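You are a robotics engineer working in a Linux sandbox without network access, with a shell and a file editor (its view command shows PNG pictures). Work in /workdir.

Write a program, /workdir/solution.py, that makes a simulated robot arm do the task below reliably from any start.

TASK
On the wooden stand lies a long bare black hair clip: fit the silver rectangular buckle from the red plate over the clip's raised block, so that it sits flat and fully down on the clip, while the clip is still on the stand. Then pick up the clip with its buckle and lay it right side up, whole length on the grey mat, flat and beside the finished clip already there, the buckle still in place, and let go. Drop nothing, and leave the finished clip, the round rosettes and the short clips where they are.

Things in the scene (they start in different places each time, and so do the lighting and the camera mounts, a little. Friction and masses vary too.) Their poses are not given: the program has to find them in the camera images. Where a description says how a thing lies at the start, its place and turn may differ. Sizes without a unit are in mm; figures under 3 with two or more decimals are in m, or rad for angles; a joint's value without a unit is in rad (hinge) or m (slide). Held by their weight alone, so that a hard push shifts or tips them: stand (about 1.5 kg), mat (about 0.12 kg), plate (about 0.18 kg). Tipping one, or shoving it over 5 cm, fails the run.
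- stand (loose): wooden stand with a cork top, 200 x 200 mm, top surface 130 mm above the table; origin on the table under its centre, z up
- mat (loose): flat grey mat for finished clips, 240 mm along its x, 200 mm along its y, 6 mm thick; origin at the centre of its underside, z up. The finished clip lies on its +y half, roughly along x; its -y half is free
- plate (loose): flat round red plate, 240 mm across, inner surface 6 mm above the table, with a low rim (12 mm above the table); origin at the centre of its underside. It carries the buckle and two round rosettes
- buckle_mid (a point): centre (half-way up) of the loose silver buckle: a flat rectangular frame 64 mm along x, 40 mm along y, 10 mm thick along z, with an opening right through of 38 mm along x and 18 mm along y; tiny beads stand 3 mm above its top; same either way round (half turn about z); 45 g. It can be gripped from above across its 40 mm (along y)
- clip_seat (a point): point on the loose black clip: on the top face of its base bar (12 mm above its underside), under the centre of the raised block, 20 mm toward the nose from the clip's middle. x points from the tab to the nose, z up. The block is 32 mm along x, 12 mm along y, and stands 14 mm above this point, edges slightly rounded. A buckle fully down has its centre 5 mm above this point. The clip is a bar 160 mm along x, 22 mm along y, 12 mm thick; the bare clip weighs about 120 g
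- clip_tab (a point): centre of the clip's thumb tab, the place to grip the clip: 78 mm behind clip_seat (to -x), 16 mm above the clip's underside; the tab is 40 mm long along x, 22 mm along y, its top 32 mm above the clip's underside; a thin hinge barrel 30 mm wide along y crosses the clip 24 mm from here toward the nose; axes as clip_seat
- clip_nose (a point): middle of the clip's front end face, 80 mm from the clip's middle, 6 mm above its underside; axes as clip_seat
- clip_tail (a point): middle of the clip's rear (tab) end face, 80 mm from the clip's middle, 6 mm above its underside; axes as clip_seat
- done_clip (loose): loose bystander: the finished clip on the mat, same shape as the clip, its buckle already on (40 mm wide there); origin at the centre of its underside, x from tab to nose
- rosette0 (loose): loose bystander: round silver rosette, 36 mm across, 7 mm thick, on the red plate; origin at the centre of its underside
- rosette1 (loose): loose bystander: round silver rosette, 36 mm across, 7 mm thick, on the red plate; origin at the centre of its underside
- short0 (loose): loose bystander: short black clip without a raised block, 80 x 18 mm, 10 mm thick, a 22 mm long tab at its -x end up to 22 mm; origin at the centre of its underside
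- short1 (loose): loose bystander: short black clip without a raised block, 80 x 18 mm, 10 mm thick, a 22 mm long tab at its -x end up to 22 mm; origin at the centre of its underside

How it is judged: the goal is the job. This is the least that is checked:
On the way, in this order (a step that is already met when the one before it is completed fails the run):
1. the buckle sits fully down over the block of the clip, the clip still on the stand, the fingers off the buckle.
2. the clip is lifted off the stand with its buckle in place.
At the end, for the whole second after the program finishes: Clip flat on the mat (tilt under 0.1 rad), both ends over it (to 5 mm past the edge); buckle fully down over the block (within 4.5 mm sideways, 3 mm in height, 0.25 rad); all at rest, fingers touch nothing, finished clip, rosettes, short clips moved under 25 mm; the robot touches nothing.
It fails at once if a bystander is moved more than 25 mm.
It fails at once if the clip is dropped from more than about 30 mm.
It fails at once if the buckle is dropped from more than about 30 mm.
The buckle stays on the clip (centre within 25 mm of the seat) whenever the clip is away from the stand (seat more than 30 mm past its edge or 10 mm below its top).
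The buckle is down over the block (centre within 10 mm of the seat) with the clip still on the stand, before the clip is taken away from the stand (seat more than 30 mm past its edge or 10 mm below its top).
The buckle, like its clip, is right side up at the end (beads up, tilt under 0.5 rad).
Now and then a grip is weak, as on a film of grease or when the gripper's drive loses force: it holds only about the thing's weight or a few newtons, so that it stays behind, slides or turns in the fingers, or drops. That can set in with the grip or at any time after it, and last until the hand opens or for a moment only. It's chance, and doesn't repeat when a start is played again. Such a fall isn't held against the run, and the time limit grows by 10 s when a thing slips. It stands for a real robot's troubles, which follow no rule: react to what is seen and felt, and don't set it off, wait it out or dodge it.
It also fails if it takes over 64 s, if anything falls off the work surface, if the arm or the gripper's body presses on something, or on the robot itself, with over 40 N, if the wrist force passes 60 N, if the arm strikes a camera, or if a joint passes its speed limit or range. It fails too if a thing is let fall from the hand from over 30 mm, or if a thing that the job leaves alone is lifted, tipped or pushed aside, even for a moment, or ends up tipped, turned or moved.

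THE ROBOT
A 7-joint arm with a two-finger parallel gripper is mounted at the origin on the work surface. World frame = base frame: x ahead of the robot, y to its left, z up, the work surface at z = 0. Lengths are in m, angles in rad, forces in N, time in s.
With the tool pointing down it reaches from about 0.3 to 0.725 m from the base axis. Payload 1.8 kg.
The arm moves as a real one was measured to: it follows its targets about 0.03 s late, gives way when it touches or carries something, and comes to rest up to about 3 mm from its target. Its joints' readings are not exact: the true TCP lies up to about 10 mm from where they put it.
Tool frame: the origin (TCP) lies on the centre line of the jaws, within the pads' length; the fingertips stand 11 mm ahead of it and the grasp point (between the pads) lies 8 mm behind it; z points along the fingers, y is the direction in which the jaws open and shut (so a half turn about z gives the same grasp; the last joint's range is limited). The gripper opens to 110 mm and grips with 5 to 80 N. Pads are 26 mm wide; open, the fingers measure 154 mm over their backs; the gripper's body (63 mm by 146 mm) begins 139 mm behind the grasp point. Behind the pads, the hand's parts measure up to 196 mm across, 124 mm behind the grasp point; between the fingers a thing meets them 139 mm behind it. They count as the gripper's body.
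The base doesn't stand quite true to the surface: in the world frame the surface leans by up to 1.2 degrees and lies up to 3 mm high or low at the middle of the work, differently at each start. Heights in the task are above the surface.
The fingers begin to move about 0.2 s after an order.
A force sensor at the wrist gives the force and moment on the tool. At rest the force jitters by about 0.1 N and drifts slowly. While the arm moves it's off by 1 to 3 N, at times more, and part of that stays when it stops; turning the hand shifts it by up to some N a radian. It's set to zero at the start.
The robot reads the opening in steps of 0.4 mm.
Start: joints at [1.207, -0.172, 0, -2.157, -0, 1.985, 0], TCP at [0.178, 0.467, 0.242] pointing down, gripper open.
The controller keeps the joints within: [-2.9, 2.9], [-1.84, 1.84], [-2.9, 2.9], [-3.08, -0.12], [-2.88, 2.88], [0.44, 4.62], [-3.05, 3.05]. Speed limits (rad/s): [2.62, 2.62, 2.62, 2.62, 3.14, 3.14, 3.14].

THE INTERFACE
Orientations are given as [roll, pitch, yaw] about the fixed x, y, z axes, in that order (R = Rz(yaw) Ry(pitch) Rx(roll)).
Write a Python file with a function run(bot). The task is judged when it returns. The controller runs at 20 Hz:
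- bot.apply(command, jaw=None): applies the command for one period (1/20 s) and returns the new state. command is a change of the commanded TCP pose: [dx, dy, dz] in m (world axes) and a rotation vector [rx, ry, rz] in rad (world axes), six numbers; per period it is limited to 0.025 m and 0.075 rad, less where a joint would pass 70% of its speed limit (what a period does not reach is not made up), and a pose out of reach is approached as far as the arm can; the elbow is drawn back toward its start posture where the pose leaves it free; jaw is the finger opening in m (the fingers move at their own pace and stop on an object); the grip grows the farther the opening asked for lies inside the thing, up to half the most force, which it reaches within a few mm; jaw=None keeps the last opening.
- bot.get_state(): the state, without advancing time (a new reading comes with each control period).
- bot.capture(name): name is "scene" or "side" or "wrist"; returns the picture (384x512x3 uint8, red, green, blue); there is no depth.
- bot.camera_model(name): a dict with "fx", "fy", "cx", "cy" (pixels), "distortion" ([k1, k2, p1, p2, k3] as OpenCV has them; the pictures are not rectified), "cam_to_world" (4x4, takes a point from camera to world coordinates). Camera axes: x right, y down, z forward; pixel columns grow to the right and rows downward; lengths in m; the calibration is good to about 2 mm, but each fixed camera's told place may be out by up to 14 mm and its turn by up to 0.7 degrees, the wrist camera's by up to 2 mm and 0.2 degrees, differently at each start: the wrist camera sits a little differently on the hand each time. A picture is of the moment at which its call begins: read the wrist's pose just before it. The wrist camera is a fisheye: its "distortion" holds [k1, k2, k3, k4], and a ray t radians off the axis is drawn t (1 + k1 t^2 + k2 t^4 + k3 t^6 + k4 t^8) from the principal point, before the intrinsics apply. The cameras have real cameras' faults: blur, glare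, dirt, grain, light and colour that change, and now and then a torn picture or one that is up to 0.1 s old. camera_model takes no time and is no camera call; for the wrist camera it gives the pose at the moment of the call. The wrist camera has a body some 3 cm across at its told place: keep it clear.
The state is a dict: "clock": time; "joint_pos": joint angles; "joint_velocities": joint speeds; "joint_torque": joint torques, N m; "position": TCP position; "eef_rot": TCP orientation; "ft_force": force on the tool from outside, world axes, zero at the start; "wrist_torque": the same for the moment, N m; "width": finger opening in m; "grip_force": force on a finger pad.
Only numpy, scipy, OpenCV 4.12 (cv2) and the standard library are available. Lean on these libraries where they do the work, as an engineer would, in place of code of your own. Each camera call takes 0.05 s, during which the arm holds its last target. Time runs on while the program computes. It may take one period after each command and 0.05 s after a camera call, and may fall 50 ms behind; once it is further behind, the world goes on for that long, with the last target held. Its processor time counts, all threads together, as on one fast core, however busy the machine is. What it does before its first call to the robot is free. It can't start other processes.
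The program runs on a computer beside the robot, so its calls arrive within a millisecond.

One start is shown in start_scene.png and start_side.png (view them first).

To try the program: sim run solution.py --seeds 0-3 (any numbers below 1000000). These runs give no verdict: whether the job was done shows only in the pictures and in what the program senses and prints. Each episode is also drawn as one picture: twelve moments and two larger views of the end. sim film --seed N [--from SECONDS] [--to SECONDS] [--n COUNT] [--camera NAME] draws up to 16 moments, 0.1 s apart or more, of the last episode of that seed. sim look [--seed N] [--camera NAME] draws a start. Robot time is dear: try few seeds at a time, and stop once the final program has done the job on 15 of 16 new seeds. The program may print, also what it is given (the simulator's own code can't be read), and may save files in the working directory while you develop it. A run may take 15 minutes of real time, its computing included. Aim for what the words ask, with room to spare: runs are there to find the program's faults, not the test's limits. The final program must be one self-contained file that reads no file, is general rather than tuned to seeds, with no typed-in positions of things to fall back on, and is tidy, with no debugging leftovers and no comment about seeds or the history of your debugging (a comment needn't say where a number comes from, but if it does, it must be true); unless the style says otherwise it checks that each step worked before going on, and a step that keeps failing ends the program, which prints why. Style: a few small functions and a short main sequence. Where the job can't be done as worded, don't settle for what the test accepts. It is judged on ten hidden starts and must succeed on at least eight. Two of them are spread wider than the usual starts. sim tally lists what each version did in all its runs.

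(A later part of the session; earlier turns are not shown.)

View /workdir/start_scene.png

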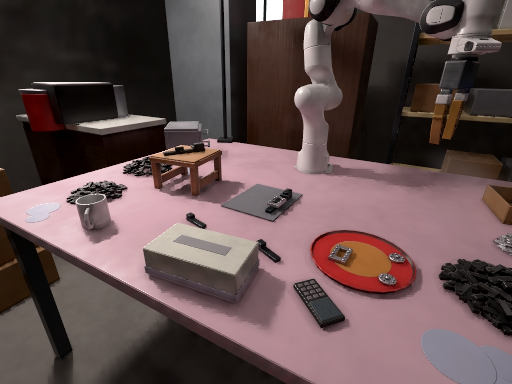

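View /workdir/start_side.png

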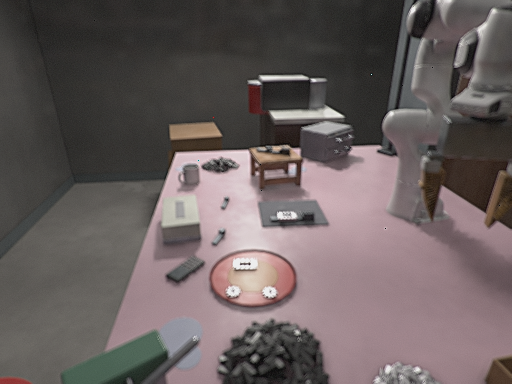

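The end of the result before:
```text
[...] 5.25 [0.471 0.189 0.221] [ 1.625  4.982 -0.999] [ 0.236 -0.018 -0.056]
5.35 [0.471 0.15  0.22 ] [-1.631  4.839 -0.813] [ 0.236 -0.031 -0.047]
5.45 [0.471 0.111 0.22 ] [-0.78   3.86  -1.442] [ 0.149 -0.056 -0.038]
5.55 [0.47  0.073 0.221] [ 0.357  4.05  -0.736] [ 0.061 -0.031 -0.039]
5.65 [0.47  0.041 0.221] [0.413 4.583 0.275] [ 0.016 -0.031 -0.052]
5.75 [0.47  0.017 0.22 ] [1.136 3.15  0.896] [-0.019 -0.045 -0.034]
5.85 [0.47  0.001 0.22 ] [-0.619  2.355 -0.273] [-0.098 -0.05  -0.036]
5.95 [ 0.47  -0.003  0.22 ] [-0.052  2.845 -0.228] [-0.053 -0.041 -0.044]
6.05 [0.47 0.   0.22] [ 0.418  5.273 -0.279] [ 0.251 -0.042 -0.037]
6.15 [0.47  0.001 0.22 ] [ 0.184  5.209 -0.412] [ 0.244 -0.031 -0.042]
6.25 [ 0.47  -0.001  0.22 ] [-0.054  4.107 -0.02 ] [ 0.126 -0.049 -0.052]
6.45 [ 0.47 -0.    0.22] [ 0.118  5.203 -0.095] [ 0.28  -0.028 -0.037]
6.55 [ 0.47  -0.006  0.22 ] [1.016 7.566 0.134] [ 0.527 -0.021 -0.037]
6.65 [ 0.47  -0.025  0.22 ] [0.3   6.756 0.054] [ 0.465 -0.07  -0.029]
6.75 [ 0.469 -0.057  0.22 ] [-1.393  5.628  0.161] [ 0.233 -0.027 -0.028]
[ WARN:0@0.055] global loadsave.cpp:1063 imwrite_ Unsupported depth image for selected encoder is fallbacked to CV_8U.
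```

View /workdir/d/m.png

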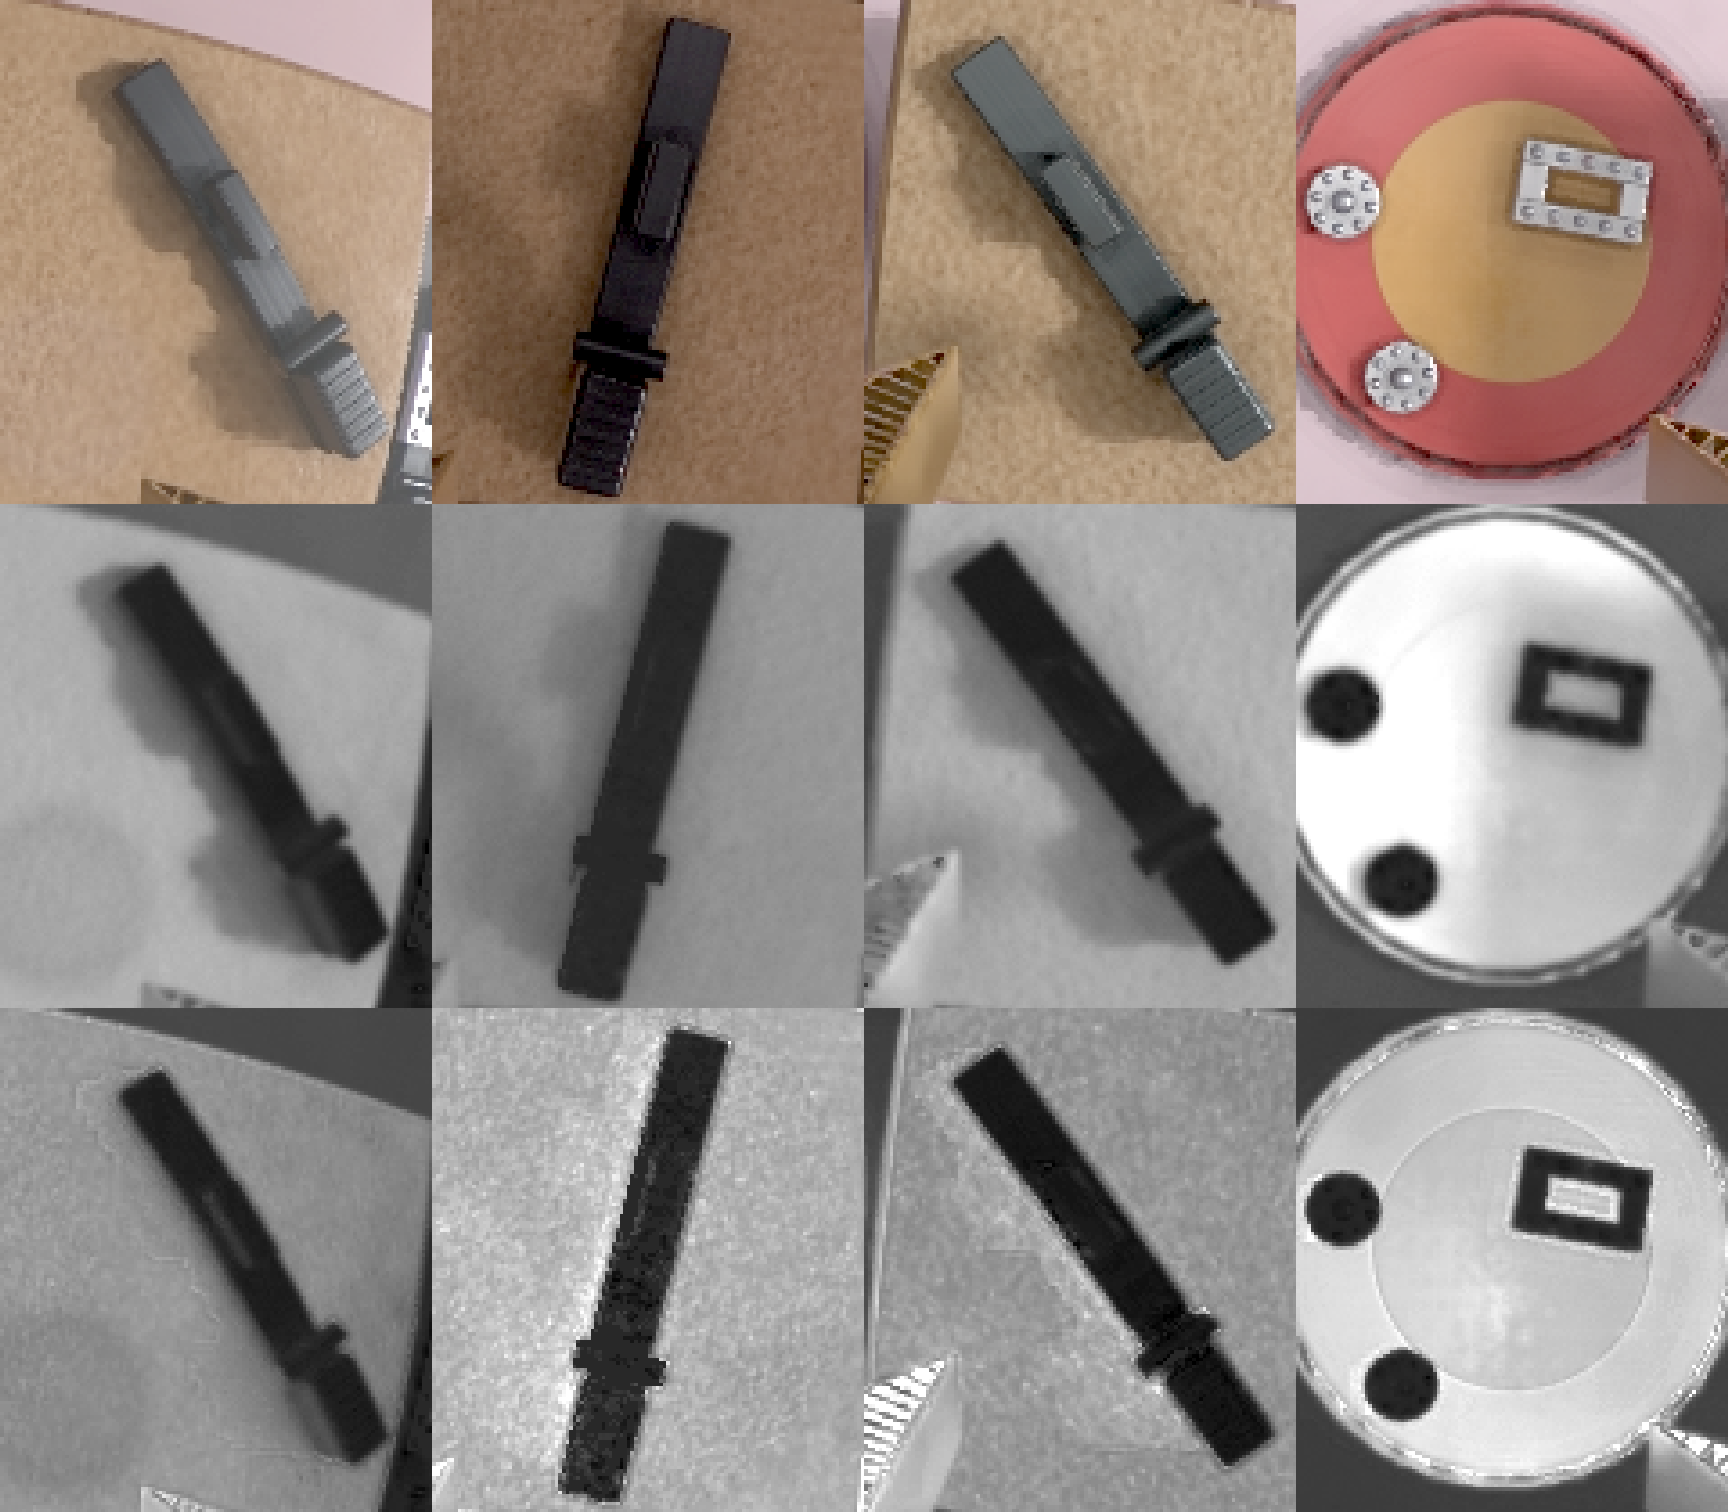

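```bash
cd /workdir; cat > vis.py <<'E'
"""Fit the buckle on the hair clip, then lay the clip on the mat.

Everything is found with the wrist camera: the plate, stand and mat by colour in
a survey from above, the clip and the buckle by fitting their outlines close up.
Heights are felt with the force sensor. Poses are 4x4 matrices in the world frame.
"""
import cv2
import numpy as np
from scipy.optimize import least_squares
from scipy.spatial.transform import Rotation

cv2.setNumThreads(1)

# Sizes of the things (m).
STAND_TOP, PLATE_TOP, MAT_TOP = 0.130, 0.006, 0.006
BUCKLE_WIDTH, BUCKLE_THICK, TAB_WIDTH = 0.040, 0.010, 0.022
SEAT = (0.020, 0.0, 0.012)      # underside of a seated buckle, in the clip's frame
TAB = (-0.057, 0.0, 0.016)      # where the TCP goes to grip the clip
FINGERTIP = 0.011               # how far the fingertips stand ahead of the TCP


class Failure(Exception):
    """A step did not work."""


# ---------------------------------------------------------------- geometry

def pose(position, yaw=0.0, pitch=0.0, roll=0.0):
    out = np.eye(4)
    out[:3, :3] = Rotation.from_euler("xyz", [roll, pitch, yaw]).as_matrix()
    out[:3, 3] = position
    return out


def transform(frame, points):
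    return np.asarray(points) @ frame[:3, :3].T + frame[:3, 3]


def yaw_of(frame):
    return np.arctan2(frame[1, 0], frame[0, 0])


def tilt_of(frame):
    return np.arccos(min(abs(frame[2, 2]), 1.0))


def wrap(angle, period=2 * np.pi):
    return (angle + period / 2) % period - period / 2


def sides(x0, x1, half_width, z):
    return [((x0, y, z), (x1, y, z)) for y in (-half_width, half_width)]


def end(x, half_width, z):
    return [((x, -half_width, z), (x, half_width, z))]


def rectangle(length, width, z):
    x, y = length / 2, width / 2
    return sides(-x, x, y, z) + end(-x, y, z) + end(x, y, z)


class Outline:
    """Edges of a thing as seen from above, in mm from the centre of its underside."""

    def __init__(self, edges, cell):
        self.cell = cell / 1000
        points, tangents = [], []
        for a, b in np.array(edges, float) / 1000:
            length = np.linalg.norm(b - a)
            along = np.linspace(a, b, int(length / self.cell) + 3)[1:-1]
            points += list(along)
            tangents += [(b - a) / length] * len(along)
        self.points, self.tangents = np.array(points), np.array(tangents)
        self.height = np.median(self.points[:, 2])
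        self.radius = np.linalg.norm(self.points[:, :2], axis=1).max()
        self.templates = [(yaw, self.template(yaw)) for yaw in np.radians(np.arange(-90, 90, 5))]

    def template(self, yaw):
        """The edges turned by yaw, each drawn as its doubled direction angle."""
        half = int(self.radius / self.cell) + 2
        turn = pose((0, 0, 0), yaw)
        col, row = np.rint(transform(turn, self.points)[:, :2] / self.cell + half).astype(int).T
        tx, ty, _ = transform(turn, self.tangents).T
        out = np.zeros((2 * half + 1, 2 * half + 1, 2), np.float32)
        np.add.at(out, (row, col), np.c_[ty * ty - tx * tx, -2 * tx * ty] / len(row))
        return out


BUCKLE = Outline(rectangle(64, 40, 10) + rectangle(38, 18, 10), cell=1.5)
CLIP = Outline(sides(-26, 80, 11, 11) + end(80, 11, 11) + sides(-38, -30, 15, 20)
               + sides(-78, -44, 11, 30) + end(-79, 11, 30), cell=2)
MAT = Outline(rectangle(240, 200, 6), cell=5)


# ------------------------------------------------------------------ vision

class View:
    """A wrist picture, with the camera's and the tool's pose when it was taken."""

    def __init__(self, image, model, tool, width):
        self.K = np.array([[model["fx"], 0, model["cx"]], [0, model["fy"], model["cy"]], [0, 0, 1]])
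        self.D = np.array(model["distortion"], float)
        self.camera = np.array(model["cam_to_world"], float)
        self.to_camera = np.linalg.inv(self.camera)
        self.tool = tool
        self.rgb = image.astype(np.float32)
        self.clear = self.clear_of_hand(width)
        red, green, blue = cv2.split(self.rgb)
        total = red + green + blue + 20
        # Colour counts for more than brightness, so that shadows make only weak edges.
        self.features = cv2.merge([1.5 * (red - blue) / total, (red - green) / total, 0.15 * np.log(total)])

    def project(self, points):
        rays = transform(self.to_camera, points)[None]
        return cv2.fisheye.projectPoints(rays, np.zeros(3), np.zeros(3), self.K, self.D)[0][0]

    def clear_of_hand(self, width):
        """1 where the picture shows the scene, 0 on the fingers and the gripper's body."""
        clear = np.ones(self.rgb.shape[:2], np.float32)
        section = [(0, 0.012), (0.003, 0.012), (0.024, -0.045), (0.055, -0.110), (0, -0.110)]
        for side in (-1, 1):
            finger = [(x, side * (width / 2 + y), z) for x in (-0.015, 0.015) for y, z in section]
            pixels = np.rint(self.project(transform(self.tool, finger))).astype(np.int32)
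            cv2.fillConvexPoly(clear, cv2.convexHull(pixels), 0)
        clear[280:] = 0
        return cv2.erode(clear, np.ones((5, 5)))

    def top_down(self, layer, frame, half, cell):
        """A layer of the picture laid on a frame's xy plane; half is in cells, columns run along x."""
        grid = np.array([[cell, 0, -half * cell], [0, cell, -half * cell], [0, 0, 0], [0, 0, 1]])
        cell_to_ray = (self.to_camera @ frame @ grid)[:3]
        maps = cv2.fisheye.initUndistortRectifyMap(
            self.K, self.D, np.eye(3), np.linalg.inv(cell_to_ray), (2 * half + 1,) * 2, cv2.CV_32FC1)
        return cv2.remap(layer, *maps, cv2.INTER_LINEAR)


def sample(layer, pixels):
    return cv2.remap(layer, pixels.astype(np.float32), None, cv2.INTER_LINEAR)


def search(view, outline, centre, reach):
    """The level pose within reach of centre whose edges match best, up to a half turn."""
    cell = outline.cell
    half = int((reach + outline.radius) / cell) + 2
    plane = pose(np.add(centre, (0, 0, outline.height)))
    flat = cv2.GaussianBlur(view.top_down(view.features, plane, half, cell), (0, 0), 0.7)
    gx, gy = cv2.Sobel(flat, -1, 1, 0, scale=1 / 8), cv2.Sobel(flat, -1, 0, 1, scale=1 / 8)
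    xx, yy, xy = (gx * gx).sum(2), (gy * gy).sum(2), (gx * gy).sum(2)
    weight = view.top_down(view.clear, plane, half, cell) / (xx + yy + 0.025 ** 2)
    edges = cv2.GaussianBlur(cv2.merge([(xx - yy) * weight, 2 * xy * weight]), (0, 0), 0.8)
    best = (-np.inf, None)
    for yaw, template in outline.templates:
        scores = cv2.matchTemplate(edges, template, cv2.TM_CCORR)
        _, score, _, at = cv2.minMaxLoc(scores)
        if score > best[0]:
            shift = (np.array(at) - len(scores) // 2) * cell
            best = (score, pose(np.add(centre, (*shift, 0)), yaw))
    return best[1]


def find_edges(view, outline, guess, reach):
    """Look across each outline point, reach pixels either way, for the strongest edge.

    Returns the points in sight, their normals in the picture, the edge pixels and
    how far those lie from the guess (infinite where there is no edge).
    """
    pixels = view.project(transform(guess, outline.points))
    along = view.project(transform(guess, outline.points + 0.001 * outline.tangents)) - pixels
    normals = along[:, ::-1] * (1, -1) / np.linalg.norm(along, axis=1, keepdims=True)
    seen = sample(view.clear, pixels[None])[0] > 0.99
    steps = np.arange(-reach - 1, reach + 1.1, 0.5)
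    profiles = sample(view.features, pixels[:, None] + steps[:, None] * normals[:, None])
    strength = np.linalg.norm(profiles[:, 4:] - profiles[:, :-4], axis=2)
    peak = np.maximum(strength - 0.75 * strength.max(1, keepdims=True), 1e-9)
    peak *= abs(steps[2:-2] - steps[2:-2][strength.argmax(1), None]) <= 1
    offsets = peak @ steps[2:-2] / peak.sum(1)
    misses = np.where(strength.max(1) > 0.035, abs(offsets), np.inf)
    edges = pixels + offsets[:, None] * normals
    return outline.points[seen], normals[seen], edges[seen], misses[seen]


def refine(view, outline, guess, reach=5, give=(0.02, 0.02, 0.01, 0.015, 0.015, 0.3)):
    """Fit the outline to the picture. Returns the pose and the share of edges that agree.

    give says how far the guess may be out, along and about its own x, y, z.
    """
    def moved(change):
        step = np.eye(4)
        step[:3, :3] = Rotation.from_rotvec(change[3:]).as_matrix()
        step[:3, 3] = change[:3]
        return guess @ step

    def residuals(change):
        gaps = ((view.project(transform(moved(change), points)) - edges) * normals).sum(1)
        return np.r_[weights * gaps, change / give]

    change = np.zeros(6)
    for span in (reach, reach, 3, 2):
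        points, normals, edges, misses = find_edges(view, outline, moved(change), span)
        if np.isfinite(misses).sum() < 0.2 * len(outline.points):
            return guess, 0.0
        weights = np.isfinite(misses) * 1.0
        for _ in range(2):
            change = least_squares(residuals, change, x_scale=give, method="lm", max_nfev=16).x
            gaps = residuals(change)[:-6] / np.maximum(weights, 1e-9)
            weights = np.isfinite(misses) / np.sqrt(1 + (gaps / (0.25 * span)) ** 2)
    misses = find_edges(view, outline, moved(change), 3)[3]
    return moved(change), np.mean(misses < 1.0)


def colour_masks(view):
    """Where the picture shows the plate's red, the stand's cork and the mat's grey."""
    logs = np.log(cv2.blur(view.rgb, (3, 3)) + 4)
    table = np.median(logs[40:200:4, 100:420:4].reshape(-1, 3), axis=0)
    red, green, blue = cv2.split(logs - table)
    mottle = cv2.blur(abs(green - cv2.blur(green, (5, 5))), (5, 5))
    masks = [red - green > 0.35,
             (green - blue > 0.25) & (red - green < 0.35),
             (red - green < -0.13) & (green - blue < 0.25) & (mottle < 0.035) & (green < 0.3)]
    return [mask * view.clear for mask in masks]


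def find_fixtures(views):
    """Rough centres of the plate, the stand's top and the mat."""
    cell, half = 0.01, 70
    x, y = np.meshgrid(*[np.arange(-half, half + 1) * cell] * 2)
    in_reach = (x > 0.2) & (np.hypot(x, y) < 0.725)
    disc = cv2.getStructuringElement(cv2.MORPH_ELLIPSE, (23, 23)).astype(np.float32)
    masks = [colour_masks(view) for view in views]
    centres = []
    for i, (name, z) in enumerate((("plate", PLATE_TOP), ("stand", STAND_TOP), ("mat", MAT_TOP))):
        plane = pose((0, 0, z))
        votes = sum(v.top_down(m[i], plane, half, cell) for v, m in zip(views, masks))
        seen = sum(v.top_down(v.clear, plane, half, cell) for v in views)
        share = cv2.filter2D(votes / np.maximum(seen, 1), -1, disc / disc.sum()) * in_reach
        at = np.unravel_index(share.argmax(), share.shape)
        if share[at] < 0.15:
            raise Failure(f"the {name} is not in sight")
        centres.append(np.array([x[at], y[at], z]))
    return centres
E
cat > t1.py <<'E'
from vis import *
import pickle,glob,time
np.set_printoptions(precision=4,suppress=True,linewidth=150)
def mk(o):
    t,m,im,s=o; return View(im,m,pose(s['position'],*s['eef_rot'][::-1]),s['width'])
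def draw(v,ol,p,S=5,h=60):
    c=v.project(p[None,:3,3])[0]; x0,y0=int(c[0])-h,int(c[1])-h
    im=(255*(v.rgb/255)**0.6*(0.6+0.4*v.clear[...,None]))[...,::-1].astype(np.uint8)
    im=cv2.warpAffine(im,np.array([[S,0,-x0*S],[0,S,-y0*S]],float),(2*h*S,2*h*S),flags=cv2.INTER_CUBIC)
    for q in v.project(transform(p,ol.points)): cv2.circle(im,tuple(np.rint((q-(x0,y0))*S).astype(int).tolist()),1,(0,255,0),-1)
    return im
def desc(p): return np.r_[p[:3,3]*1000,Rotation.from_matrix(p[:3,:3]).as_euler('xyz',True)].round(1)
if __name__=='__main__':
  rows=[];mm=[]
  for f in sorted(glob.glob('d/p*.pkl')):
    o,l=pickle.load(open(f,'rb'))
    t=time.process_time();vs=[mk(o[i]) for i in (2,6,8,10)];t1=time.process_time()
    pl,st,ma=find_fixtures(vs[:1]); print(pl,st,ma,(t1-t)/4,time.process_time()-t1)
    mm.append(np.hstack([vs[0].rgb[...,::-1]*(.5+.5*vs[0].clear[...,None]),np.dstack(colour_masks(vs[0]))*255,np.dstack(colour_masks(vs[3]))*255,mk(o[12]).rgb[...,::-1]*(1+1*mk(o[12]).clear[...,None])]))
    row=[]
    for ol,c,r in ((BUCKLE,pl,.1),(CLIP,st,.07),(MAT,ma-(0,0,.006),.08)):
        vv=sorted(vs[1:],key=lambda v:abs(v.camera[1,3]-c[1]))
        for v in (vs[0],vv[0]):
            t=time.process_time(); g=search(v,ol,c,r); t1=time.process_time()
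            res=[refine(v,ol,g@pose((0,0,0),a)) for a in (0,np.pi)]
            p,q=max(res,key=lambda r:r[1]); print(desc(p),[round(r[1],2) for r in res],round(t1-t,3),round((time.process_time()-t1)/2,3))
        row.append(draw(v,ol,p,4,75))
    rows.append(np.hstack(row))
  cv2.imwrite('d/m.png',np.vstack(rows));cv2.imwrite('d/m2.png',np.vstack(mm).clip(0,255).astype(np.uint8))
E
OMP_NUM_THREADS=1 python3 t1.py
```

View /workdir/d/m.png

View /workdir/d/m2.png

```text
[0.54  0.35  0.006] [0.22 0.69 0.13] [ 0.45  -0.38   0.006] 0.003526744999999998 0.011313569999999995
[495.4 315.5  15.1   0.4  -0.1 -42. ] [np.float64(0.94), np.float64(0.94)] 0.065 0.016
[493.1 327.2  16.6  -0.   -0.  -41.8] [np.float64(1.0), np.float64(1.0)] 0.065 0.013
[263.9 621.1 105.7  -0.2   0.9  99.3] [np.float64(0.56), np.float64(0.61)] 0.051 0.019
[306.7 704.9 124.5  -0.3   0.1  -8.1] [np.float64(0.27), 0.0] 0.052 0.011
[ 452.5 -360.    11.4   -3.1   -0.5   -7.6] [np.float64(0.91), np.float64(0.91)] 0.03 0.015
[ 448.4 -375.4   -2.8   -0.1   -0.3   -8.1] [np.float64(0.95), np.float64(0.95)] 0.029 0.013
[ 0.45  -0.25   0.006] [0.54 0.27 0.13] [0.52  0.02  0.006] 0.0021543150000000177 0.007856919999999934
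[ 433.7 -255.8   13.1   -0.1    0.1   37.7] [np.float64(0.98), np.float64(0.98)] 0.066 0.017
[ 430.  -259.9    5.    -0.1    0.1   38.1] [np.float64(1.0), np.float64(1.0)] 0.067 0.013
[531.8 282.1 154.9  -0.   -0.  -14.1] [np.float64(0.86), np.float64(0.66)] 0.051 0.013
[537.4 300.9 129.8   0.2  -0.3 -14. ] [np.float64(0.87), np.float64(0.69)] 0.051 0.017
[520.4  48.1  -1.1   0.1  -0.1  -8.6] [np.float64(0.97), np.float64(0.97)] 0.029 0.015
[518.9  51.5   0.5   0.1  -0.4  -8.3] [np.float64(0.99), np.float64(0.99)] 0.029 0.014
[ 0.52  -0.09   0.006] [0.21 0.69 0.13] [0.66  0.3   0.006] 0.0013066449999999952 0.007421370000000094
[487.1 -92.9  13.6  -0.1  -0.  -28.5] [np.float64(1.0), np.float64(1.0)] 0.064 0.015
[487.  -90.   11.7  -0.3  -0.1 -28. ] [np.float64(0.99), np.float64(0.99)] 0.067 0.014
[268.4 610.1 106.   -0.2   0.5  98.9] [np.float64(0.42), np.float64(0.55)] 0.051 0.02
[280. 662. 130.   0.   0.   0.] [0.0, 0.0] 0.051 0.001
[605.5 327.2   0.7   0.2   0.5 173.7] [np.float64(0.92), np.float64(0.97)] 0.029 0.015
[603.3 336.    4.7   0.1  -1.2  -6.2] [np.float64(1.0), np.float64(1.0)] 0.029 0.013
[0.53  0.25  0.006] [ 0.49 -0.01  0.13] [ 0.51  -0.32   0.006] 0.00089682499999999 0.007400050000000213
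[549.3 208.   19.3   0.   -0.2  81.3] [np.float64(0.99), np.float64(0.99)] 0.068 0.015
[548.8 221.3  19.   -0.    0.1  81.4] [np.float64(1.0), np.float64(1.0)] 0.066 0.013
[502.6   6.  120.8   0.1  -0.1  35.2] [np.float64(0.95), np.float64(0.87)] 0.051 0.015
[501.1   9.1 130.4   0.1   0.2  35.5] [np.float64(0.99), np.float64(0.7)] 0.05 0.017
[ 510.9 -305.7    9.7   -0.5   -0.    -6.1] [np.float64(0.99), np.float64(0.99)] 0.029 0.012
[ 507.  -306.6    6.    -0.5    0.4   -5.9] [np.float64(0.99), np.float64(0.99)] 0.029 0.013
```

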